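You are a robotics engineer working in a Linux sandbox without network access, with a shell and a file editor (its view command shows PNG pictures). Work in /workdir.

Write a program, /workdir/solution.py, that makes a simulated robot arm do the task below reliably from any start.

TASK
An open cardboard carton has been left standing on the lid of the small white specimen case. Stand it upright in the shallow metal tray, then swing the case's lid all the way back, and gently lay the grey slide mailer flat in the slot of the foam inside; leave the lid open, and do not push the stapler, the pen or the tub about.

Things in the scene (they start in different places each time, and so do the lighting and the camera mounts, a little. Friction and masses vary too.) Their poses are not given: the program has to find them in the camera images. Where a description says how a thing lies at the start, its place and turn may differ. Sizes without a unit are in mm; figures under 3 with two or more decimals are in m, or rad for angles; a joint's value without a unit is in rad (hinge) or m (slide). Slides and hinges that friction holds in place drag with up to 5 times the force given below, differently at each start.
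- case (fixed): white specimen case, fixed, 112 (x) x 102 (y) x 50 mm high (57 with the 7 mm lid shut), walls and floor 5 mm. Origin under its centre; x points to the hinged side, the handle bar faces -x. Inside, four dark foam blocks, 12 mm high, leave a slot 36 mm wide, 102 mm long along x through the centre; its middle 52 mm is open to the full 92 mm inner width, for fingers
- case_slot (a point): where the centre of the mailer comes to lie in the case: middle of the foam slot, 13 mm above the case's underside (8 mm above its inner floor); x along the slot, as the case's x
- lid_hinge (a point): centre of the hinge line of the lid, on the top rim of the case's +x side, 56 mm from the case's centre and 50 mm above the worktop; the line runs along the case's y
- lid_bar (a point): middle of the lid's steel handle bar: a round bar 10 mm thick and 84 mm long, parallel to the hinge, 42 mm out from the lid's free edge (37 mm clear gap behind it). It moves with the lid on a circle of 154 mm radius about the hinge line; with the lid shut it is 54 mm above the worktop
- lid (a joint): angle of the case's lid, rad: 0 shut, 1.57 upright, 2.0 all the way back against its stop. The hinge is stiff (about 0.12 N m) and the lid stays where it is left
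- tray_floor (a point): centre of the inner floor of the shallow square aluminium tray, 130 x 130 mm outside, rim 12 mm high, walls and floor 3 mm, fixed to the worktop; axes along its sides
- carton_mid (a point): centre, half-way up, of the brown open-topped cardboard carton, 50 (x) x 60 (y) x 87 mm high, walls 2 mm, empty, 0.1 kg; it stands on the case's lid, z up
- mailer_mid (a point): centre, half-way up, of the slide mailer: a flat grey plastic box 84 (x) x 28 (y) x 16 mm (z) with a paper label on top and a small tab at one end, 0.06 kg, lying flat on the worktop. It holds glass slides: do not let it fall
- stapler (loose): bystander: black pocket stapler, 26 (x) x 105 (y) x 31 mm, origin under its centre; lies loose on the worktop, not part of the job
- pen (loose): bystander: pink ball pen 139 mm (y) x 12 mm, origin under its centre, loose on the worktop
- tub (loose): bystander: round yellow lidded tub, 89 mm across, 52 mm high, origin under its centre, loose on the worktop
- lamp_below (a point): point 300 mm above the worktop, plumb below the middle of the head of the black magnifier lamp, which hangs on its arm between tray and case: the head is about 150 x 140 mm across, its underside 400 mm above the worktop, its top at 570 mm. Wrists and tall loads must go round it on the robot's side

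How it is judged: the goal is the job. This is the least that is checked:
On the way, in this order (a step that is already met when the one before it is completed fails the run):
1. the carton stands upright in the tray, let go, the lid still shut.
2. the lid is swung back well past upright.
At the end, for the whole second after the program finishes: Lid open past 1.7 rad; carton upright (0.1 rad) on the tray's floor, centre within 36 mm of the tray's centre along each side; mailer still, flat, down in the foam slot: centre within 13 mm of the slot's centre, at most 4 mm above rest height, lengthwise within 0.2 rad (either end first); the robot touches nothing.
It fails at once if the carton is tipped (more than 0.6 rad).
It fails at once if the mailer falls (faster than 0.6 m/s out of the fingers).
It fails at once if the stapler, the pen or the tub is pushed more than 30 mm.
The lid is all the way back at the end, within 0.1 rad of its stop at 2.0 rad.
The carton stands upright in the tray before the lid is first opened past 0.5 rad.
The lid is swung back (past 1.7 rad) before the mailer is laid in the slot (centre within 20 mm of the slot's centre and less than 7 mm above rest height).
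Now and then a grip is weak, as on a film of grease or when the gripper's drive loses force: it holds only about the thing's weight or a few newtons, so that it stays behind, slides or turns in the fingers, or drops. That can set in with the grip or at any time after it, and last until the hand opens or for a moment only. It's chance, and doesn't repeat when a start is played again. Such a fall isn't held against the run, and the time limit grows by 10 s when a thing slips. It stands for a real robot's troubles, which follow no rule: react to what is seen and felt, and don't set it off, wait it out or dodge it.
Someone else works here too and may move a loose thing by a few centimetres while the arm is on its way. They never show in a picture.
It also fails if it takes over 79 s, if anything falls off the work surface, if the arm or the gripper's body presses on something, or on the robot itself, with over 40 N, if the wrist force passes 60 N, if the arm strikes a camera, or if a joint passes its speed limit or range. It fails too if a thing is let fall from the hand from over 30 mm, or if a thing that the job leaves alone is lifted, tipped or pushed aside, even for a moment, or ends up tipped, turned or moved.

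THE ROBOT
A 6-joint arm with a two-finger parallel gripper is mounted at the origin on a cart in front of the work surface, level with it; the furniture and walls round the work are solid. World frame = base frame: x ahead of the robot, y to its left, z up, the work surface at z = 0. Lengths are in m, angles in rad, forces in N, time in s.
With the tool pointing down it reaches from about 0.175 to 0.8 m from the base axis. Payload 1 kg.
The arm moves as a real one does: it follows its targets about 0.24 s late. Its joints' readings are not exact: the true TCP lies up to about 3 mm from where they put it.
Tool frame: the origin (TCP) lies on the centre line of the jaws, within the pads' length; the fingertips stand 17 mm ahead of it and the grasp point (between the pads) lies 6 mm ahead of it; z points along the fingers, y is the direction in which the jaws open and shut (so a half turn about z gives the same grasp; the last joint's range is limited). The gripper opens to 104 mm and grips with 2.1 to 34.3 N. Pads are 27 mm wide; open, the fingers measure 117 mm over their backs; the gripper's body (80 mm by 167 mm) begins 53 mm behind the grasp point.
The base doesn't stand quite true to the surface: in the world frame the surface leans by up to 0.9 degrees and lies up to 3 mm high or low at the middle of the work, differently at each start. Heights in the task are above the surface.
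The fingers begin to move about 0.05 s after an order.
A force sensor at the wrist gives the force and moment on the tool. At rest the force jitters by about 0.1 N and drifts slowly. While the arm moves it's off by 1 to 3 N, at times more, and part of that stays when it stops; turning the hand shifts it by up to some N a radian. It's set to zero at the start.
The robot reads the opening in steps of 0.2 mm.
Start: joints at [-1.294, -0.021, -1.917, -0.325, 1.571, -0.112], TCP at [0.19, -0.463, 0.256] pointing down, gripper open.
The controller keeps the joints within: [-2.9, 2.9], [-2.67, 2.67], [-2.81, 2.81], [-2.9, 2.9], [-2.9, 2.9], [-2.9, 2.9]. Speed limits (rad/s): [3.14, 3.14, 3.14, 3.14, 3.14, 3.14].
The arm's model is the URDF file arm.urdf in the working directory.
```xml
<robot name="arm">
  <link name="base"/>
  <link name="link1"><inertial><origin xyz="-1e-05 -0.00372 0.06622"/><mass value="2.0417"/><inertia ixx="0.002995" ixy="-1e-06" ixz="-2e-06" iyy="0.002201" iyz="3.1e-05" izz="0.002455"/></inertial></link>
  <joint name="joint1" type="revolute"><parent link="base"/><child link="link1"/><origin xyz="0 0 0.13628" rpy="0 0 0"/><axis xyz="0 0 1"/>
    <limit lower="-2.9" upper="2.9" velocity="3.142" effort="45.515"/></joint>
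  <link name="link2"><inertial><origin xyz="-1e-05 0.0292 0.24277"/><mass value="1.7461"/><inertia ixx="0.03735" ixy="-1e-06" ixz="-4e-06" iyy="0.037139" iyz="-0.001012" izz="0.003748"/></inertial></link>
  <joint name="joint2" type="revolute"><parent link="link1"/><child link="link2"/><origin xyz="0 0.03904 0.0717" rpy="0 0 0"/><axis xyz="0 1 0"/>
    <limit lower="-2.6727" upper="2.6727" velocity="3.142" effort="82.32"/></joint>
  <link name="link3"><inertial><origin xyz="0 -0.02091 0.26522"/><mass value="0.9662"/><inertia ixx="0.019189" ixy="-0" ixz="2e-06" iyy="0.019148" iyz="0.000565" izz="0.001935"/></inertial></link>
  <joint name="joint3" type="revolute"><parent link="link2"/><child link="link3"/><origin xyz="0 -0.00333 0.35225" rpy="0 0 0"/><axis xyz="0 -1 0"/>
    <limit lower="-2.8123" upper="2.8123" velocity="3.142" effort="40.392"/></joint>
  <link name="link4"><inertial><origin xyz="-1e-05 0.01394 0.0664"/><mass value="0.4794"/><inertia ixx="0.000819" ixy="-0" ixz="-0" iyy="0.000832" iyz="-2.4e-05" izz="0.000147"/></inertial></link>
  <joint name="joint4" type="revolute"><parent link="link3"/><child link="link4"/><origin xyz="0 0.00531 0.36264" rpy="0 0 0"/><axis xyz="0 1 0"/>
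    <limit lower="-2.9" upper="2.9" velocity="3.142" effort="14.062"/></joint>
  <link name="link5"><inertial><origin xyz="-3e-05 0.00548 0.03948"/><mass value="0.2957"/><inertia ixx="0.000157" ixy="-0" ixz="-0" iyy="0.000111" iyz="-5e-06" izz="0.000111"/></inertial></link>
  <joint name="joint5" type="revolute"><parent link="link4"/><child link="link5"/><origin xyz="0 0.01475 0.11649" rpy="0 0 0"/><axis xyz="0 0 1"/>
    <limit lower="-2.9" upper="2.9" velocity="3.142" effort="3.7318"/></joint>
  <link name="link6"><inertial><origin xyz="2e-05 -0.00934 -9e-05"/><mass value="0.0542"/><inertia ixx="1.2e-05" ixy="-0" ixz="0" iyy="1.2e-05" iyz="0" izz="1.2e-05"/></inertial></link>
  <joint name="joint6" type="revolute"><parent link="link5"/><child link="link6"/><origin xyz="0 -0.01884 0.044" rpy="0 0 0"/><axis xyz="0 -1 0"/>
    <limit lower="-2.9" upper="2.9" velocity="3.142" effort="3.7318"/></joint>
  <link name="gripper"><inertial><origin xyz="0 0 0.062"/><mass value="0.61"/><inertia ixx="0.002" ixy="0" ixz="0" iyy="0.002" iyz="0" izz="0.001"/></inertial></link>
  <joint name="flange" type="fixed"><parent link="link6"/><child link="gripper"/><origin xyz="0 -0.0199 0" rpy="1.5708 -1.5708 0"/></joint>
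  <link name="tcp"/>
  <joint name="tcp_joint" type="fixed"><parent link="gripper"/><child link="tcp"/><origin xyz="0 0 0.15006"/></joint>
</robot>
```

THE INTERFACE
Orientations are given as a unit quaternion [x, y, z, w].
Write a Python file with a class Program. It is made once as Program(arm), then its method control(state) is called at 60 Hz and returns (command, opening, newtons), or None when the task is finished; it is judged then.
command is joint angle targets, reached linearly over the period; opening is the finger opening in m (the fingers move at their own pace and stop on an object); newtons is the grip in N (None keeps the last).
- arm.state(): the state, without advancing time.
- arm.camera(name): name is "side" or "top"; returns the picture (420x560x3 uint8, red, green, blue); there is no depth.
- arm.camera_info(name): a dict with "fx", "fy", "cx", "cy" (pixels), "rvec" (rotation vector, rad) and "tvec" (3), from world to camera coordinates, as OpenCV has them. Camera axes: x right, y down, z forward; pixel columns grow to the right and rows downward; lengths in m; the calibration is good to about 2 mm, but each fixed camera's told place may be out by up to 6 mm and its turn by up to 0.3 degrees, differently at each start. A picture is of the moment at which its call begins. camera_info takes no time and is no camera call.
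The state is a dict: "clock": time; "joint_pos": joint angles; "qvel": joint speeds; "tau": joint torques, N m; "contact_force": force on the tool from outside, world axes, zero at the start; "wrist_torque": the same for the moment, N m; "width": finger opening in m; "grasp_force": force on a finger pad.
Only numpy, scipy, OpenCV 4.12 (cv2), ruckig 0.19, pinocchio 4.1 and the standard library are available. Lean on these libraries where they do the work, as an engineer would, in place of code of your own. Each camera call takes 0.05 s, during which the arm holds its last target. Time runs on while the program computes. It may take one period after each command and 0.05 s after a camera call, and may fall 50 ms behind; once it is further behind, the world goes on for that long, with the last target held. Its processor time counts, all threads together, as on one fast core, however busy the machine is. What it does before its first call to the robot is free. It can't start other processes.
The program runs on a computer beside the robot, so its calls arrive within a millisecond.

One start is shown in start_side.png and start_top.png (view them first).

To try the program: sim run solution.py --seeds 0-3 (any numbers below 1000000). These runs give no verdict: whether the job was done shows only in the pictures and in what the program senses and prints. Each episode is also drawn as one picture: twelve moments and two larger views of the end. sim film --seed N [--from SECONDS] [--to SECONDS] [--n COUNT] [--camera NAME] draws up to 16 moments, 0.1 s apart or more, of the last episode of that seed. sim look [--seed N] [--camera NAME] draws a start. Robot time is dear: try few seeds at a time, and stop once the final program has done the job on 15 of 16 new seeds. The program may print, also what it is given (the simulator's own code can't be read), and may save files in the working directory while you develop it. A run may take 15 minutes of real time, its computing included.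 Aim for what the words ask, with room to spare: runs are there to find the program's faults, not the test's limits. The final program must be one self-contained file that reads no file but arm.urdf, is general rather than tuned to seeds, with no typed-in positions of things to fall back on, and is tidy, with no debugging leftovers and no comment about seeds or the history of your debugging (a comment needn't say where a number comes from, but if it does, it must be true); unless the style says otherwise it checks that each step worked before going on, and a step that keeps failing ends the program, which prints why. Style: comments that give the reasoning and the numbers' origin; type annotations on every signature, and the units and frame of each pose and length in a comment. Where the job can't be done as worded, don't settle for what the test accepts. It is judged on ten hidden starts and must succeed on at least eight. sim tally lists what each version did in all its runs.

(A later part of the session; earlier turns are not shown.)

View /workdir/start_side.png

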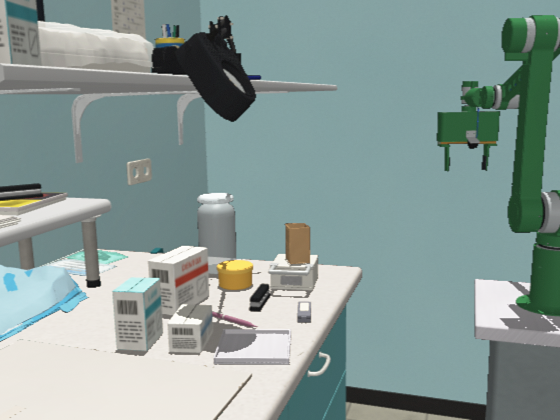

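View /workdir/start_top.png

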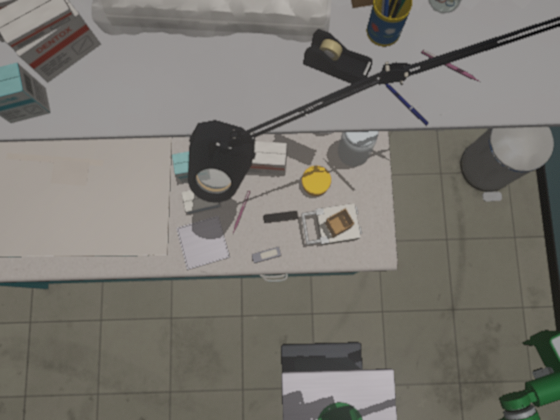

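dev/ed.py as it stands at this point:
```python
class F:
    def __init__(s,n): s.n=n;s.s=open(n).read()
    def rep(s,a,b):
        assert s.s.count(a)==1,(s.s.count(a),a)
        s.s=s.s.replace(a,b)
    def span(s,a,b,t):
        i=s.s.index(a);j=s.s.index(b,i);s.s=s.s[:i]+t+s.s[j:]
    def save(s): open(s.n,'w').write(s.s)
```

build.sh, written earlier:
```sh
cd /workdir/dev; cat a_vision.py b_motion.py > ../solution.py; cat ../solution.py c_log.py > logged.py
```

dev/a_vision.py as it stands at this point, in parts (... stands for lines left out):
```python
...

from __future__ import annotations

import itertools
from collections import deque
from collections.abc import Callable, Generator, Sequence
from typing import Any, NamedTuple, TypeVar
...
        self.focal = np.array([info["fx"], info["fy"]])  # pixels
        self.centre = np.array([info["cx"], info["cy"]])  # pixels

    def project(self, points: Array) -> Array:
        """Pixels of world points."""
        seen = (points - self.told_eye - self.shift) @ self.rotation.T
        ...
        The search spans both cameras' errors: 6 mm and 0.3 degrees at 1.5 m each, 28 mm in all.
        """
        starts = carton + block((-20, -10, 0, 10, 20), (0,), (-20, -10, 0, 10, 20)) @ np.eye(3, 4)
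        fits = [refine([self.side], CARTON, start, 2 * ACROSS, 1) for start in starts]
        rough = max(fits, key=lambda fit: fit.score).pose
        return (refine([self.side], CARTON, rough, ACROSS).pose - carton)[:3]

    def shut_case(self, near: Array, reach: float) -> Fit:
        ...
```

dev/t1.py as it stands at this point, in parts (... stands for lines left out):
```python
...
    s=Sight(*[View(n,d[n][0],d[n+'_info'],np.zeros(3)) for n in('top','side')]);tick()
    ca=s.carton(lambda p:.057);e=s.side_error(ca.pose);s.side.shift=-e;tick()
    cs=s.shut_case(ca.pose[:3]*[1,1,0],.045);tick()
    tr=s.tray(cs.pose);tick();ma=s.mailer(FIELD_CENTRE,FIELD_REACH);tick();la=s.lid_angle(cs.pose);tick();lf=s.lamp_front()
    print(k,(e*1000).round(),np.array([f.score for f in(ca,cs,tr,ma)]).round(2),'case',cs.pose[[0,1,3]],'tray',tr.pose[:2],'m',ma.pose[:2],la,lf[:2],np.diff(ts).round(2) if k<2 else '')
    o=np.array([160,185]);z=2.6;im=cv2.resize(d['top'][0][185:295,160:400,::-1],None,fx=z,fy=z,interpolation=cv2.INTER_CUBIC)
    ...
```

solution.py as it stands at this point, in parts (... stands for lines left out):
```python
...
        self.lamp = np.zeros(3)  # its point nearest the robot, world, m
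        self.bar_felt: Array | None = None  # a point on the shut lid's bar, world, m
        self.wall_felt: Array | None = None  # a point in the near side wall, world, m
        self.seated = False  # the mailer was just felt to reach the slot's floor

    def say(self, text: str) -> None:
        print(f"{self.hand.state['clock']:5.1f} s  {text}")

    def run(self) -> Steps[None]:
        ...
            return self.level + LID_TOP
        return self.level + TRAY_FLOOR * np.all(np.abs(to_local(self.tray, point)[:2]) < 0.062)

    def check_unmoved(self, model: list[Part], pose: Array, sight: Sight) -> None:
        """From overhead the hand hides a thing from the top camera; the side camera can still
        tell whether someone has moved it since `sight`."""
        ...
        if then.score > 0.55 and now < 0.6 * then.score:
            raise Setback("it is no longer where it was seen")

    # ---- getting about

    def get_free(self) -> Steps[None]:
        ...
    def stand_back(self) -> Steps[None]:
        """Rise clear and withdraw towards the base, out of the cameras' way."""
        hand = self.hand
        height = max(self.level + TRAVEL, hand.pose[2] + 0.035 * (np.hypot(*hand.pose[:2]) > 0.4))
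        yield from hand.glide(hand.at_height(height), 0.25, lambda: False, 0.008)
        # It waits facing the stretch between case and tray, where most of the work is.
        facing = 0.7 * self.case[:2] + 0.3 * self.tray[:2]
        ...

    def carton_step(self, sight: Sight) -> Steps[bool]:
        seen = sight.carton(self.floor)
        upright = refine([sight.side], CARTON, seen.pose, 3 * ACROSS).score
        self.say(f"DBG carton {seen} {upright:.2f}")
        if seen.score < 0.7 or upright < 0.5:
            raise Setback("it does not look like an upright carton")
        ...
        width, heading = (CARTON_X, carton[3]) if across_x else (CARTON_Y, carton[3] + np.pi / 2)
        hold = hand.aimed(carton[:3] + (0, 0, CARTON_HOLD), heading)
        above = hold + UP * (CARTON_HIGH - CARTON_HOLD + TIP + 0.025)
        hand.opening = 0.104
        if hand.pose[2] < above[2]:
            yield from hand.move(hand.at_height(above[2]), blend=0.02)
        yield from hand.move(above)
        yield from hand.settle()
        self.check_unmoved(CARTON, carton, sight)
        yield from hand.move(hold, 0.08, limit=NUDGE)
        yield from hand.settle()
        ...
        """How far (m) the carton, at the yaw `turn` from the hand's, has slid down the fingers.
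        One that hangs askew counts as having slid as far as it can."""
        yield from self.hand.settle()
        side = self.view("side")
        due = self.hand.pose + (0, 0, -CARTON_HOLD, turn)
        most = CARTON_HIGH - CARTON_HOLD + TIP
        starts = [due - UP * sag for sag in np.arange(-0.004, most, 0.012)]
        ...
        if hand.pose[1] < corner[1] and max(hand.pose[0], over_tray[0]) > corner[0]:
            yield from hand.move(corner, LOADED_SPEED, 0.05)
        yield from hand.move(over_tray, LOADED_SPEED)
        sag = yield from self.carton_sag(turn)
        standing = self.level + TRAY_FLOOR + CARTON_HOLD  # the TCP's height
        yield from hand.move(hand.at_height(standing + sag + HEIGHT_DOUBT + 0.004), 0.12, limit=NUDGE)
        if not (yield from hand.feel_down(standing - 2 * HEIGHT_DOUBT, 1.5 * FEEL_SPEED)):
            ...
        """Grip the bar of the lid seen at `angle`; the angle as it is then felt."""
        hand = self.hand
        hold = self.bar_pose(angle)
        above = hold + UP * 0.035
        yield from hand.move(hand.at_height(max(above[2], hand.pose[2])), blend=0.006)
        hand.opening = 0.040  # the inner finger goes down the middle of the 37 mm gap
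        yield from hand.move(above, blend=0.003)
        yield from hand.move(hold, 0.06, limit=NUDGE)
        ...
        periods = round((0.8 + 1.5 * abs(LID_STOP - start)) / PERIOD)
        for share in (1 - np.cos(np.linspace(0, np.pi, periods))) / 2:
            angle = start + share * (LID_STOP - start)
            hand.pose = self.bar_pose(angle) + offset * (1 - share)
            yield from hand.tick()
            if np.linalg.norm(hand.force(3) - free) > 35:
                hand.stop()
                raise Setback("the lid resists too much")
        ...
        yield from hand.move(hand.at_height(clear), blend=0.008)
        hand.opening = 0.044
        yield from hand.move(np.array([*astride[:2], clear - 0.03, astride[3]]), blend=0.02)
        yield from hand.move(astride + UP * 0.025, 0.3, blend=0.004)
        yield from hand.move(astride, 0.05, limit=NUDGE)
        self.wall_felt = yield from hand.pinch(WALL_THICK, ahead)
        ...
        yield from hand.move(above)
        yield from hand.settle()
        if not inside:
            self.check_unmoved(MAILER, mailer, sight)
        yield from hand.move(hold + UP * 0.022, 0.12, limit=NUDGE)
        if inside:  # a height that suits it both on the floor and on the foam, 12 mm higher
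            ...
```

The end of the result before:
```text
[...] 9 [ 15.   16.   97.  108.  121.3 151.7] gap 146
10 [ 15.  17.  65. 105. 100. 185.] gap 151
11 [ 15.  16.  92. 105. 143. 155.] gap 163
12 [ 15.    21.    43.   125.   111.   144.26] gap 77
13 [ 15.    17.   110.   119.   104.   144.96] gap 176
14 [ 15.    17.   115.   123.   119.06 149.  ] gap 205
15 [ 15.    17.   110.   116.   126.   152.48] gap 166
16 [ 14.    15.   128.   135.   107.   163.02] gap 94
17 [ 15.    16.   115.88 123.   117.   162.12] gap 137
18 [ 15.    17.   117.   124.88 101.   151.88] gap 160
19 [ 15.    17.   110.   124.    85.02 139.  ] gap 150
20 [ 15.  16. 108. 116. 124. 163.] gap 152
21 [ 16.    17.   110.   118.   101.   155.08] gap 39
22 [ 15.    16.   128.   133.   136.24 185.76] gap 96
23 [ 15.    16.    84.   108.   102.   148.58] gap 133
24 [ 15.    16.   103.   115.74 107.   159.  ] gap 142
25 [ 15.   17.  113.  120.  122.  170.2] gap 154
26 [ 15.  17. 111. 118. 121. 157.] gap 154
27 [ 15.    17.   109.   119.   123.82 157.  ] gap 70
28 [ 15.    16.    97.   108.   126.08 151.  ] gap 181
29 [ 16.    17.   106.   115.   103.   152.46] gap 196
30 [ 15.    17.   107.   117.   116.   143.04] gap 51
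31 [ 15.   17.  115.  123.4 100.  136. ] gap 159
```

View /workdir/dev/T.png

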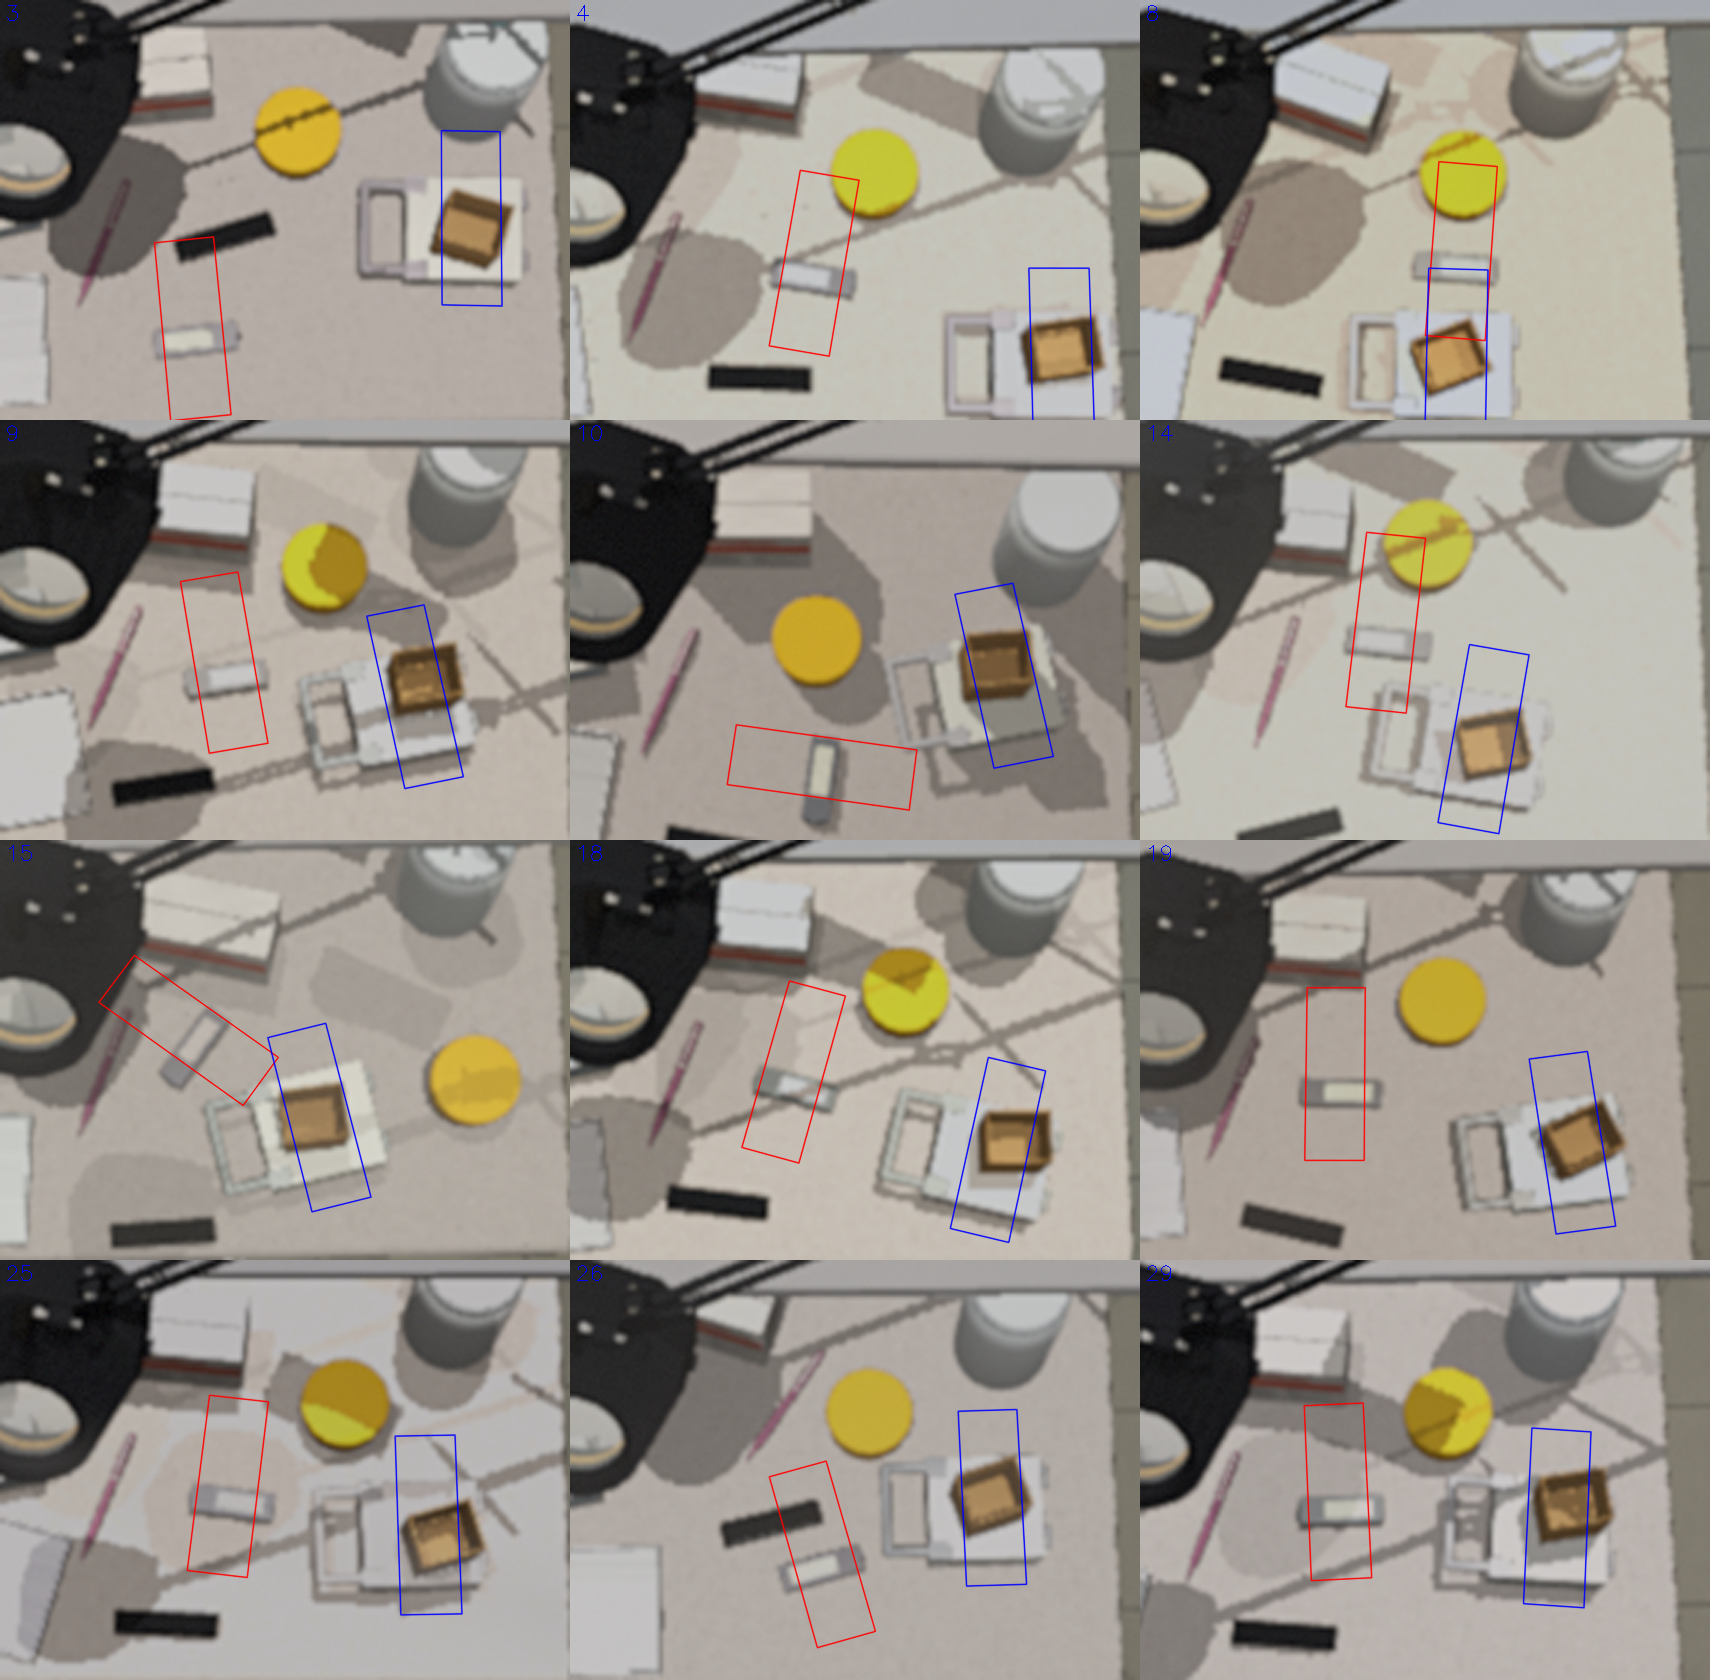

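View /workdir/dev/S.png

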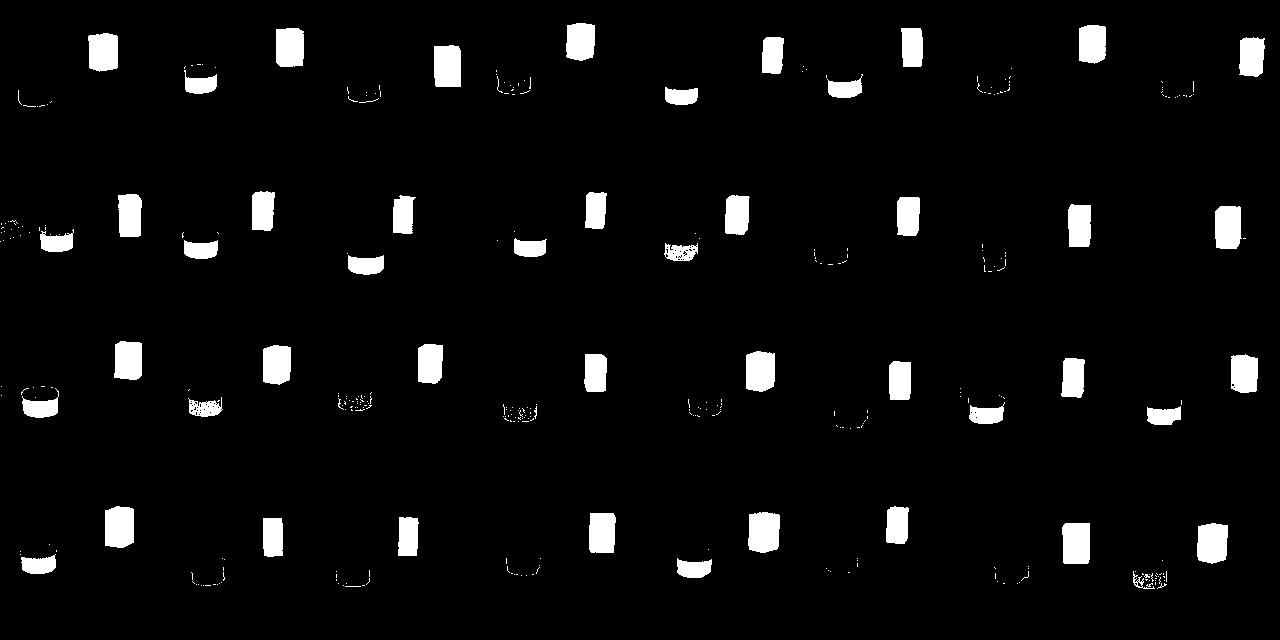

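```bash
cd /workdir/dev; python3 - <<'E'
from ed import F
f=F('a_vision.py')
f.rep("import itertools\n","import copy\nimport itertools\n")
f.rep('''    def project(self''','''    def brown_only(self) -> View:
        """The side picture reduced to what is cardboard-coloured, drawn dark on white."""
        hsv = cv2.cvtColor(self.image, cv2.COLOR_RGB2HSV)
        brown = cv2.inRange(hsv, (10, 75, 35), (18, 150, 255))  # the tub is more saturated
        other = copy.copy(self)
        other.edges = edge_field(cv2.cvtColor(200 - brown // 2, cv2.COLOR_GRAY2RGB))
        return other

    def project(self''')
f.rep('''        fits = [refine([self.side], CARTON, start, 2 * ACROSS, 1) for start in starts]
        rough = max(fits, key=lambda fit: fit.score).pose
        return (refine([self.side], CARTON, rough, ACROSS).pose - carton)[:3]''','''        side = self.side.brown_only()
        fits = [refine([side], CARTON, start, 2 * ACROSS, 1) for start in starts]
        rough = max(fits, key=lambda fit: fit.score).pose
        return (refine([side], CARTON, rough, ACROSS).pose - carton)[:3]''')
f.save()
f=F('b_motion.py')
f.span("    def check_unmoved","    # ---- getting about",'''    def check_unmoved(self, model: list[Part], pose: Array, then: View, now: View) -> None:
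        """From overhead the hand hides a thing from the top camera; two side pictures can still
        tell whether someone has moved it. The hand's shadow may spoil the match too, so a pose
        that a second look has borne out is not doubted again."""
        if np.linalg.norm((pose - self.doubted)[:2]) < 0.004:
            return
        before = refine([then], model, pose, 1.5 * ACROSS)
        self.say(f"DBG unmoved {before.score:.2f} {now.score(model, before.pose):.2f}")
        if before.score > 0.55 and now.score(model, before.pose) < 0.55 * before.score:
            self.doubted = pose
            raise Setback("it is no longer where it was seen")

''')
f.rep("self.check_unmoved(CARTON, carton, sight)",'self.check_unmoved(CARTON, carton, sight.side.brown_only(), self.view("side").brown_only())')
f.rep("self.check_unmoved(MAILER, mailer, sight)",'self.check_unmoved(MAILER, mailer, sight.side, self.view("side"))')
f.rep('''slot's floor
''','''slot's floor
        self.doubted = np.full(4, np.inf)  # the last pose that check_unmoved took for stale
        self.way_out = 0.0  # world height of the TCP that clears what the fingers are round, m
''')
f.rep("height = max(self.level + TRAVEL, hand.pose[2] + 0.035 * (np.hypot(*hand.pose[:2]) > 0.4))","height, self.way_out = max(self.level + TRAVEL, self.way_out, hand.pose[2]), 0.0")
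f.rep("lambda: False, 0.008)","lambda: False, 0.004)")
f.rep("refine([sight.side], CARTON, seen.pose, 3 * ACROSS)","refine([sight.side.brown_only()], CARTON, seen.pose, 3 * ACROSS)")
f.rep('''        hand.opening = 0.104
''','''        self.way_out = above[2]
        hand.opening = 0.104
''')
f.rep('''        side = self.view("side")
''','''        side = self.view("side").brown_only()
''')
f.rep('''        sag = yield from self.carton_sag(turn)
''','''        self.way_out = 0.0
        sag = yield from self.carton_sag(turn)
''')
f.rep('''        above = hold + UP * 0.035
''','''        above = hold + UP * 0.035
        self.way_out = above[2]
''')
f.rep('''offset * (1 - share)
''','''offset * (1 - share)
            self.way_out = hand.pose[2] + 0.045
''')
f.rep('''        yield from hand.move(astride + UP * 0.025''','''        self.way_out = 0.0
        yield from hand.move(astride + UP * 0.025''')
f.save()
E
python3 t1.py 2>&1 | tail -3; sed -i 's/ma=s.mailer(FIELD_CENTRE,FIELD_REACH)/ma=s.mailer(cs.pose)[0]/' t1.py; python3 t1.py | cut -c1-100; sh build.sh; cd ..; sim run dev/logged.py --seeds 5-10 | grep -v -e "DBG carton" -e "DBG foam" -e drawn| cut -c1-220
```

```text
    tr=s.tray(cs.pose);tick();ma=s.mailer(FIELD_CENTRE,FIELD_REACH);tick();la=s.lid_angle(cs.pose);tick();lf=s.lamp_front()
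                                 ~~~~~~~~^^^^^^^^^^^^^^^^^^^^^^^^^^
TypeError: Sight.mailer() takes 2 positional arguments but 3 were given
0 [-2.  0. -9.] [1.07 1.41 1.51 1.1 ] case [ 0.5798 -0.0676  4.61  ] tray [0.5206 0.3646] m [0.5168 
1 [0. 0. 4.] [1.19 1.49 1.57 0.97] case [ 0.4961 -0.0564  4.675 ] tray [0.5294 0.3974] m [0.524  0.0
2 [ 5.  0. -9.] [1.16 1.24 1.53 0.96] case [0.5168 0.0393 4.83  ] tray [0.5323 0.3565] m [0.5179 0.2
3 [0. 0. 4.] [1.19 1.55 1.67 0.82] case [ 0.6205 -0.0946  4.68  ] tray [0.5201 0.3866] m [0.519  0.1
4 [10.  0. -2.] [1.2  1.48 1.83 0.98] case [ 0.5102 -0.1132  4.675 ] tray [0.5367 0.4039] m [0.6071 
5 [ 2.  0. -4.] [1.15 1.58 1.71 1.02] case [ 0.5685 -0.0502  4.64  ] tray [0.5305 0.3729] m [0.494  
6 [-3.  0.  4.] [1.28 1.35 1.68 0.79] case [ 0.5287 -0.0934  4.78  ] tray [0.507  0.4088] m [0.5891 
7 [-0.  0. -1.] [1.18 1.49 1.81 1.06] case [ 0.5068 -0.0581  4.9   ] tray [0.5191 0.3693] m [0.5462 
8 [-1.  0.  6.] [1.29 1.61 1.87 0.91] case [0.5045 0.0443 4.66  ] tray [0.514  0.3729] m [0.6062 0.0
9 [  1.   0. -12.] [1.16 1.55 1.59 0.82] case [ 0.5848 -0.0233  4.92  ] tray [0.5303 0.3661] m [0.61
10 [19.  0.  1.] [1.15 1.33 1.53 0.99] case [ 0.6139 -0.0522  4.92  ] tray [0.5104 0.3885] m [0.5225
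11 [ 3.  0. -5.] [1.21 1.38 1.36 0.91] case [ 0.5456 -0.1024  4.53  ] tray [0.5368 0.3812] m [0.497 
12 [6. 0. 0.] [1.08 1.51 1.57 1.09] case [ 0.5845 -0.0152  4.74  ] tray [0.528  0.3713] m [0.4741 0.
13 [3. 0. 4.] [1.07 1.52 1.63 1.06] case [ 0.5955 -0.0425  4.575 ] tray [0.5056 0.3963] m [0.5203 0.
14 [-2.  0. -6.] [1.26 1.41 1.45 0.94] case [0.5366 0.0359 4.535 ] tray [0.5345 0.4136] m [0.6464 0.
15 [-7.  0.  2.] [1.25 1.54 1.82 1.02] case [0.5619 0.0601 4.935 ] tray [0.5216 0.4118] m [0.6468 0.
16 [3. 0. 5.] [1.21 1.38 1.9  0.87] case [ 0.5218 -0.1172  4.65  ] tray [0.5098 0.3996] m [0.4759 0.
17 [-2.  0. -1.] [1.18 1.48 1.65 0.98] case [ 0.5534 -0.0541  4.735 ] tray [0.5191 0.4082] m [0.4991
18 [6. 0. 6.] [1.16 1.46 1.63 0.84] case [ 0.535  -0.0513  4.47  ] tray [0.5105 0.3952] m [0.6107 0.
19 [ 3.  0. -1.] [1.15 1.49 1.59 1.05] case [ 0.5551 -0.0543  4.825 ] tray [0.5461 0.3939] m [0.6259
20 [8. 0. 5.] [1.19 1.52 1.42 1.04] case [ 0.5424 -0.0489  4.51  ] tray [0.5248 0.3715] m [0.5255 0.
21 [-11.   0.  -1.] [1.27 1.47 1.26 1.  ] case [ 0.5672 -0.0177  4.955 ] tray [0.5187 0.4069] m [0.4
22 [ 4.  0. -1.] [1.2  1.37 1.68 0.9 ] case [ 0.5408 -0.0618  4.885 ] tray [0.5223 0.3775] m [0.4735
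23 [ 1.  0. -2.] [1.18 1.45 1.9  1.03] case [ 0.5272 -0.1096  4.83  ] tray [0.5314 0.3596] m [0.5305
24 [2. 0. 1.] [1.2  1.23 1.49 0.73] case [ 0.529  -0.0026  4.55  ] tray [0.5287 0.4106] m [0.5803 0.
25 [5. 0. 5.] [1.15 1.19 1.66 0.91] case [ 0.5698 -0.0324  4.73  ] tray [0.528 0.392] m [0.6063 0.15
26 [ 6.  0. -4.] [1.22 1.52 1.78 1.08] case [ 0.6116 -0.0501  4.735 ] tray [0.5182 0.3374] m [0.5589
27 [-10.   0.  -5.] [1.19 1.43 1.56 0.99] case [ 0.5323 -0.0165  4.855 ] tray [0.5236 0.3701] m [0.5
28 [ 1.  0. -6.] [1.15 1.48 1.39 0.99] case [0.5243 0.0041 4.485 ] tray [0.5305 0.3959] m [0.5177 0.
29 [-2.  0.  1.] [1.14 1.36 1.58 0.97] case [ 0.5914 -0.0561  4.625 ] tray [0.5159 0.4166] m [0.6205
30 [14.  0.  0.] [1.17 1.5  1.65 1.02] case [0.5226 0.03   4.895 ] tray [0.5075 0.3936] m [0.4833 0.
31 [-10.   0.   4.] [1.05 1.24 1.51 0.89] case [ 0.5899 -0.0394  4.47  ] tray [0.5351 0.4216] m [0.4
seed 5: ran (47.08 s, 1.34 s of it while the program computed)
  peaks (forces smoothed over 0.04 s; joint_speed as a share of its limit): {'wrist_N': 11.21, 'joint_speed': 0.53}
  printed:
      2.5 s  DBG unmoved 1.58 1.62
      5.7 s  DBG sag [ 0.      0.     -0.0003  0.    ] 1.44
      8.5 s  DBG sag [ 0.      0.     -0.0018  0.    ] 1.29
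     13.0 s  the carton stands in the tray, 4 mm off centre
     24.7 s  the lid was led to 2.01 rad
     31.6 s  the lid is back, seen at 2.02 rad
     31.6 s  DBG mailer Fit(pose=array([ 0.49560473,  0.21929048, -0.00385224,  1.55      ]), score=1.0193359375) False
     33.5 s  DBG unmoved 1.10 1.01
     43.2 s  the mailer was set down 3.6 mm above its seat
     45.3 s  DBG mailer Fit(pose=array([ 5.71183489e-01, -4.86719982e-02,  1.14776045e-03,  1.54500000e+00]), score=0.678996241092682) True
     45.3 s  the mailer lies in the slot, -1.1 mm along, 1.0 mm across, turned 0.01 rad
     45.3 s  the lid is back, seen at 2.02 rad
     45.3 s  the carton stands in the tray, 5 mm off centre
     45.3 s  done: carton in the tray, lid back, mailer in its slot
    log 6 shifts {'top': [1.6, 0.6, -3.9], 'side': [-1.9, 0.0, -0.1]} case [ 5.700e-01 -5.000e-02 -4.000e-03  4.672e+00]
seed 6: ran (46.93 s, 1.35 s of it while the program computed)
  peaks (forces smoothed over 0.04 s; joint_speed as a share of its limit): {'wrist_N': 16.57, 'joint_speed': 0.52}
  printed:
      2.3 s  DBG unmoved 1.55 1.56
      5.5 s  DBG sag [ 0.0012  0.     -0.0003  0.    ] 1.38
      8.7 s  DBG sag [-0.0025  0.     -0.0003  0.    ] 1.38
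     13.6 s  the carton stands in the tray, 2 mm off centre
     24.7 s  the lid was led to 2.00 rad
     31.4 s  the lid is back, seen at 2.02 rad
     31.4 s  DBG mailer Fit(pose=array([5.87224415e-01, 1.13471753e-01, 1.59085350e-03, 5.77000000e+00]), score=0.7913879036903382) False
     33.5 s  DBG unmoved 0.91 0.88
     43.1 s  the mailer was set down -1.1 mm above its seat
     45.1 s  DBG mailer Fit(pose=array([ 0.52724182, -0.0886611 ,  0.00659085,  4.74      ]), score=0.700601327419281) True
     45.1 s  the mailer lies in the slot, -1.2 mm along, 1.4 mm across, turned -0.04 rad
     45.1 s  the lid is back, seen at 2.00 rad
     45.1 s  the carton stands in the tray, 3 mm off centre
     45.1 s  done: carton in the tray, lid back, mailer in its slot
    log 5 shifts {'top': [-1.9, 5.1, 1.6], 'side': [0.8, 0.0, -2.2]} case [ 5.260e-01 -9.000e-02  2.000e-03  4.782e+00]
seed 7: ran (53.53 s, 1.54 s of it while the program computed)
  peaks (forces smoothed over 0.04 s; joint_speed as a share of its limit): {'wrist_N': 15.09, 'joint_speed': 0.53}
  printed:
      2.4 s  DBG unmoved 1.25 1.27
      5.6 s  DBG sag [0.     0.     0.0193 0.    ] 1.24
      5.6 s  carton: it did not come up with the hand
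      9.8 s  DBG unmoved 1.33 1.33
     12.9 s  DBG sag [0.     0.     0.0043 0.    ] 1.30
     15.8 s  DBG sag [-0.0012  0.      0.0043  0.    ] 1.20
     20.4 s  the carton stands in the tray, 1 mm off centre
     31.8 s  the lid was led to 2.01 rad
     38.5 s  the lid is back, seen at 2.02 rad
     38.5 s  DBG mailer Fit(pose=array([ 5.42256141e-01,  1.17486814e-01, -2.24594742e-03,  4.83000000e+00]), score=1.056691575050354) False
     40.4 s  DBG unmoved 1.15 0.89
     49.7 s  the mailer was set down -1.3 mm above its seat
     51.7 s  DBG mailer Fit(pose=array([ 5.03579923e-01, -5.74004490e-02,  2.75405258e-03,  4.89500000e+00]), score=0.7614049553871155) True
     51.7 s  the mailer lies in the slot, -0.1 mm along, 0.8 mm across, turned -0.00 rad
     51.7 s  the lid is back, seen at 2.02 rad
     51.7 s  the carton stands in the tray, 3 mm off centre
     51.7 s  done: carton in the tray, lid back, mailer in its slot
    log 8 shifts {'top': [-3.9, 0.8, -2.2], 'side': [-4.5, 0.0, -1.7]} case [ 5.03e-01 -5.80e-02 -2.00e-03  4.90e+00]
seed 8: ran (46.41 s, 1.59 s of it while the program computed)
  peaks (forces smoothed over 0.04 s; joint_speed as a share of its limit): {'wrist_N': 15.17, 'joint_speed': 0.54}; upsets: ['mailer was moved 16 mm at 3.3 s']
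  printed:
      2.9 s  DBG unmoved 1.52 1.51
      6.0 s  DBG sag [ 0.      0.     -0.0003  0.    ] 1.29
      8.4 s  DBG sag [-0.0012  0.     -0.001   0.    ] 1.39
     13.1 s  the carton stands in the tray, 4 mm off centre
     24.3 s  the lid was led to 1.99 rad
     31.0 s  the lid is back, seen at 1.96 rad
     31.0 s  DBG mailer Fit(pose=array([ 6.14890108e-01,  5.29805219e-02, -8.06484542e-04,  1.47000000e+00]), score=0.9289113044738769) False
     33.3 s  DBG unmoved 0.77 0.62
     42.5 s  the mailer was set down -1.0 mm above its seat
     44.6 s  DBG mailer Fit(pose=array([0.50458177, 0.04619798, 0.00419352, 1.5       ]), score=0.6586366176605225) True
     44.6 s  the mailer lies in the slot, 0.7 mm along, 0.9 mm across, turned -0.02 rad
     44.6 s  the lid is back, seen at 2.00 rad
     44.6 s  the carton stands in the tray, 4 mm off centre
     44.6 s  done: carton in the tray, lid back, mailer in its slot
    log 7 shifts {'top': [-0.3, 3.5, -0.8], 'side': [2.6, 0.0, -9.2]} case [ 5.040e-01  4.700e-02 -1.000e-03  4.662e+00]
seed 9: ran (58.31 s, 1.96 s of it while the program computed)
  peaks (forces smoothed over 0.04 s; joint_speed as a share of its limit): {'wrist_N': 14.86, 'joint_speed': 0.52}; upsets: ['mailer was moved 22 mm at 6.6 s']
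  printed:
      2.7 s  DBG unmoved 1.50 1.49
      5.9 s  DBG sag [0.     0.     0.0005 0.    ] 1.18
      8.8 s  DBG sag [-0.0012  0.     -0.0018  0.    ] 1.16
     13.7 s  the carton stands in the tray, 2 mm off centre
     25.1 s  the lid was led to 2.00 rad
     31.9 s  the lid is back, seen at 2.00 rad
     31.9 s  DBG mailer Fit(pose=array([ 5.89581428e-01,  1.46646975e-01, -1.03570427e-03,  1.75000000e+00]), score=0.8120405077934265) False
     34.1 s  DBG unmoved 0.20 0.21
     43.6 s  the mailer was set down -0.8 mm above its seat
     45.8 s  DBG mailer Fit(pose=array([ 5.17798170e-01,  3.79353762e-01, -1.03570427e-03,  1.57000000e+00]), score=0.7189924359321594) False
     47.9 s  DBG unmoved 0.31 0.31
     49.1 s  mailer: the hand met something in its way
     51.1 s  DBG mailer Fit(pose=array([ 5.23367533e-01,  3.80133201e-01, -1.03570427e-03,  1.54500000e+00]), score=0.7079010486602784) False
     53.2 s  DBG unmoved 0.28 0.27
     54.4 s  mailer: the hand met something in its way
     56.4 s  DBG mailer Fit(pose=array([ 0.5787338 , -0.02386829,  0.0039643 ,  1.78      ]), score=0.5917548298835754) True
     56.4 s  the mailer lies in the slot, -0.0 mm along, 1.2 mm across, turned 0.01 rad
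     56.4 s  the lid is back, seen at 1.96 rad
     56.4 s  the carton stands in the tray, 5 mm off centre
     56.4 s  done: carton in the tray, lid back, mailer in its slot
    log 10 shifts {'top': [-7.6, 0.3, -1.0], 'side': [-7.6, 0.0, 12.0]} case [ 5.780e-01 -2.400e-02 -1.000e-03  4.913e+00]
seed 10: ran (51.0 s, 1.82 s of it while the program computed)
  peaks (forces smoothed over 0.04 s; joint_speed as a share of its limit): {'wrist_N': 15.32, 'joint_speed': 0.53}
  printed:
      2.5 s  DBG unmoved 1.58 1.54
      5.8 s  DBG sag [ 0.      0.     -0.0003  0.    ] 1.33
      8.9 s  DBG sag [-0.0025  0.     -0.001   0.    ] 1.32
     13.7 s  the carton stands in the tray, 5 mm off centre
     25.2 s  the lid was led to 2.00 rad
     32.0 s  the lid is back, seen at 2.00 rad
     32.0 s  DBG mailer Fit(pose=array([ 4.97704094e-01,  9.62792736e-02, -2.31351392e-04,  2.00000000e-02]), score=0.8524184346199035) False
     34.5 s  DBG unmoved 0.80 0.67
     44.2 s  the mailer was set down -1.0 mm above its seat
     46.4 s  DBG mailer Fit(pose=array([ 0.5462015 , -0.1030759 ,  0.00476865,  4.53      ]), score=0.49626836776733396) True
     46.4 s  mailer: it is not to be seen
     47.2 s  DBG mailer Fit(pose=array([ 0.5462015 , -0.1030759 ,  0.00476865,  4.53      ]), score=0.4954051971435547) True
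     47.2 s  mailer: it is not to be seen
     48.0 s  DBG mailer Fit(pose=array([ 0.5462015 , -0.1030759 ,  0.00476865,  4.53      ]), score=0.4962420701980591) True
     48.0 s  mailer: it is not to be seen
     48.9 s  DBG mailer Fit(pose=array([ 0.5462015 , -0.1030759 ,  0.00476865,  4.53      ]), score=0.49693979024887086) True
     48.9 s  mailer: it is not to be seen
     49.5 s  giving up: the mailer step keeps failing
    log 9 shifts {'top': [0.2, -2.2, -0.2], 'side': [-3.3, 0.0, 4.4]} case [ 0.545 -0.103 -0.     4.531]
6 run
```

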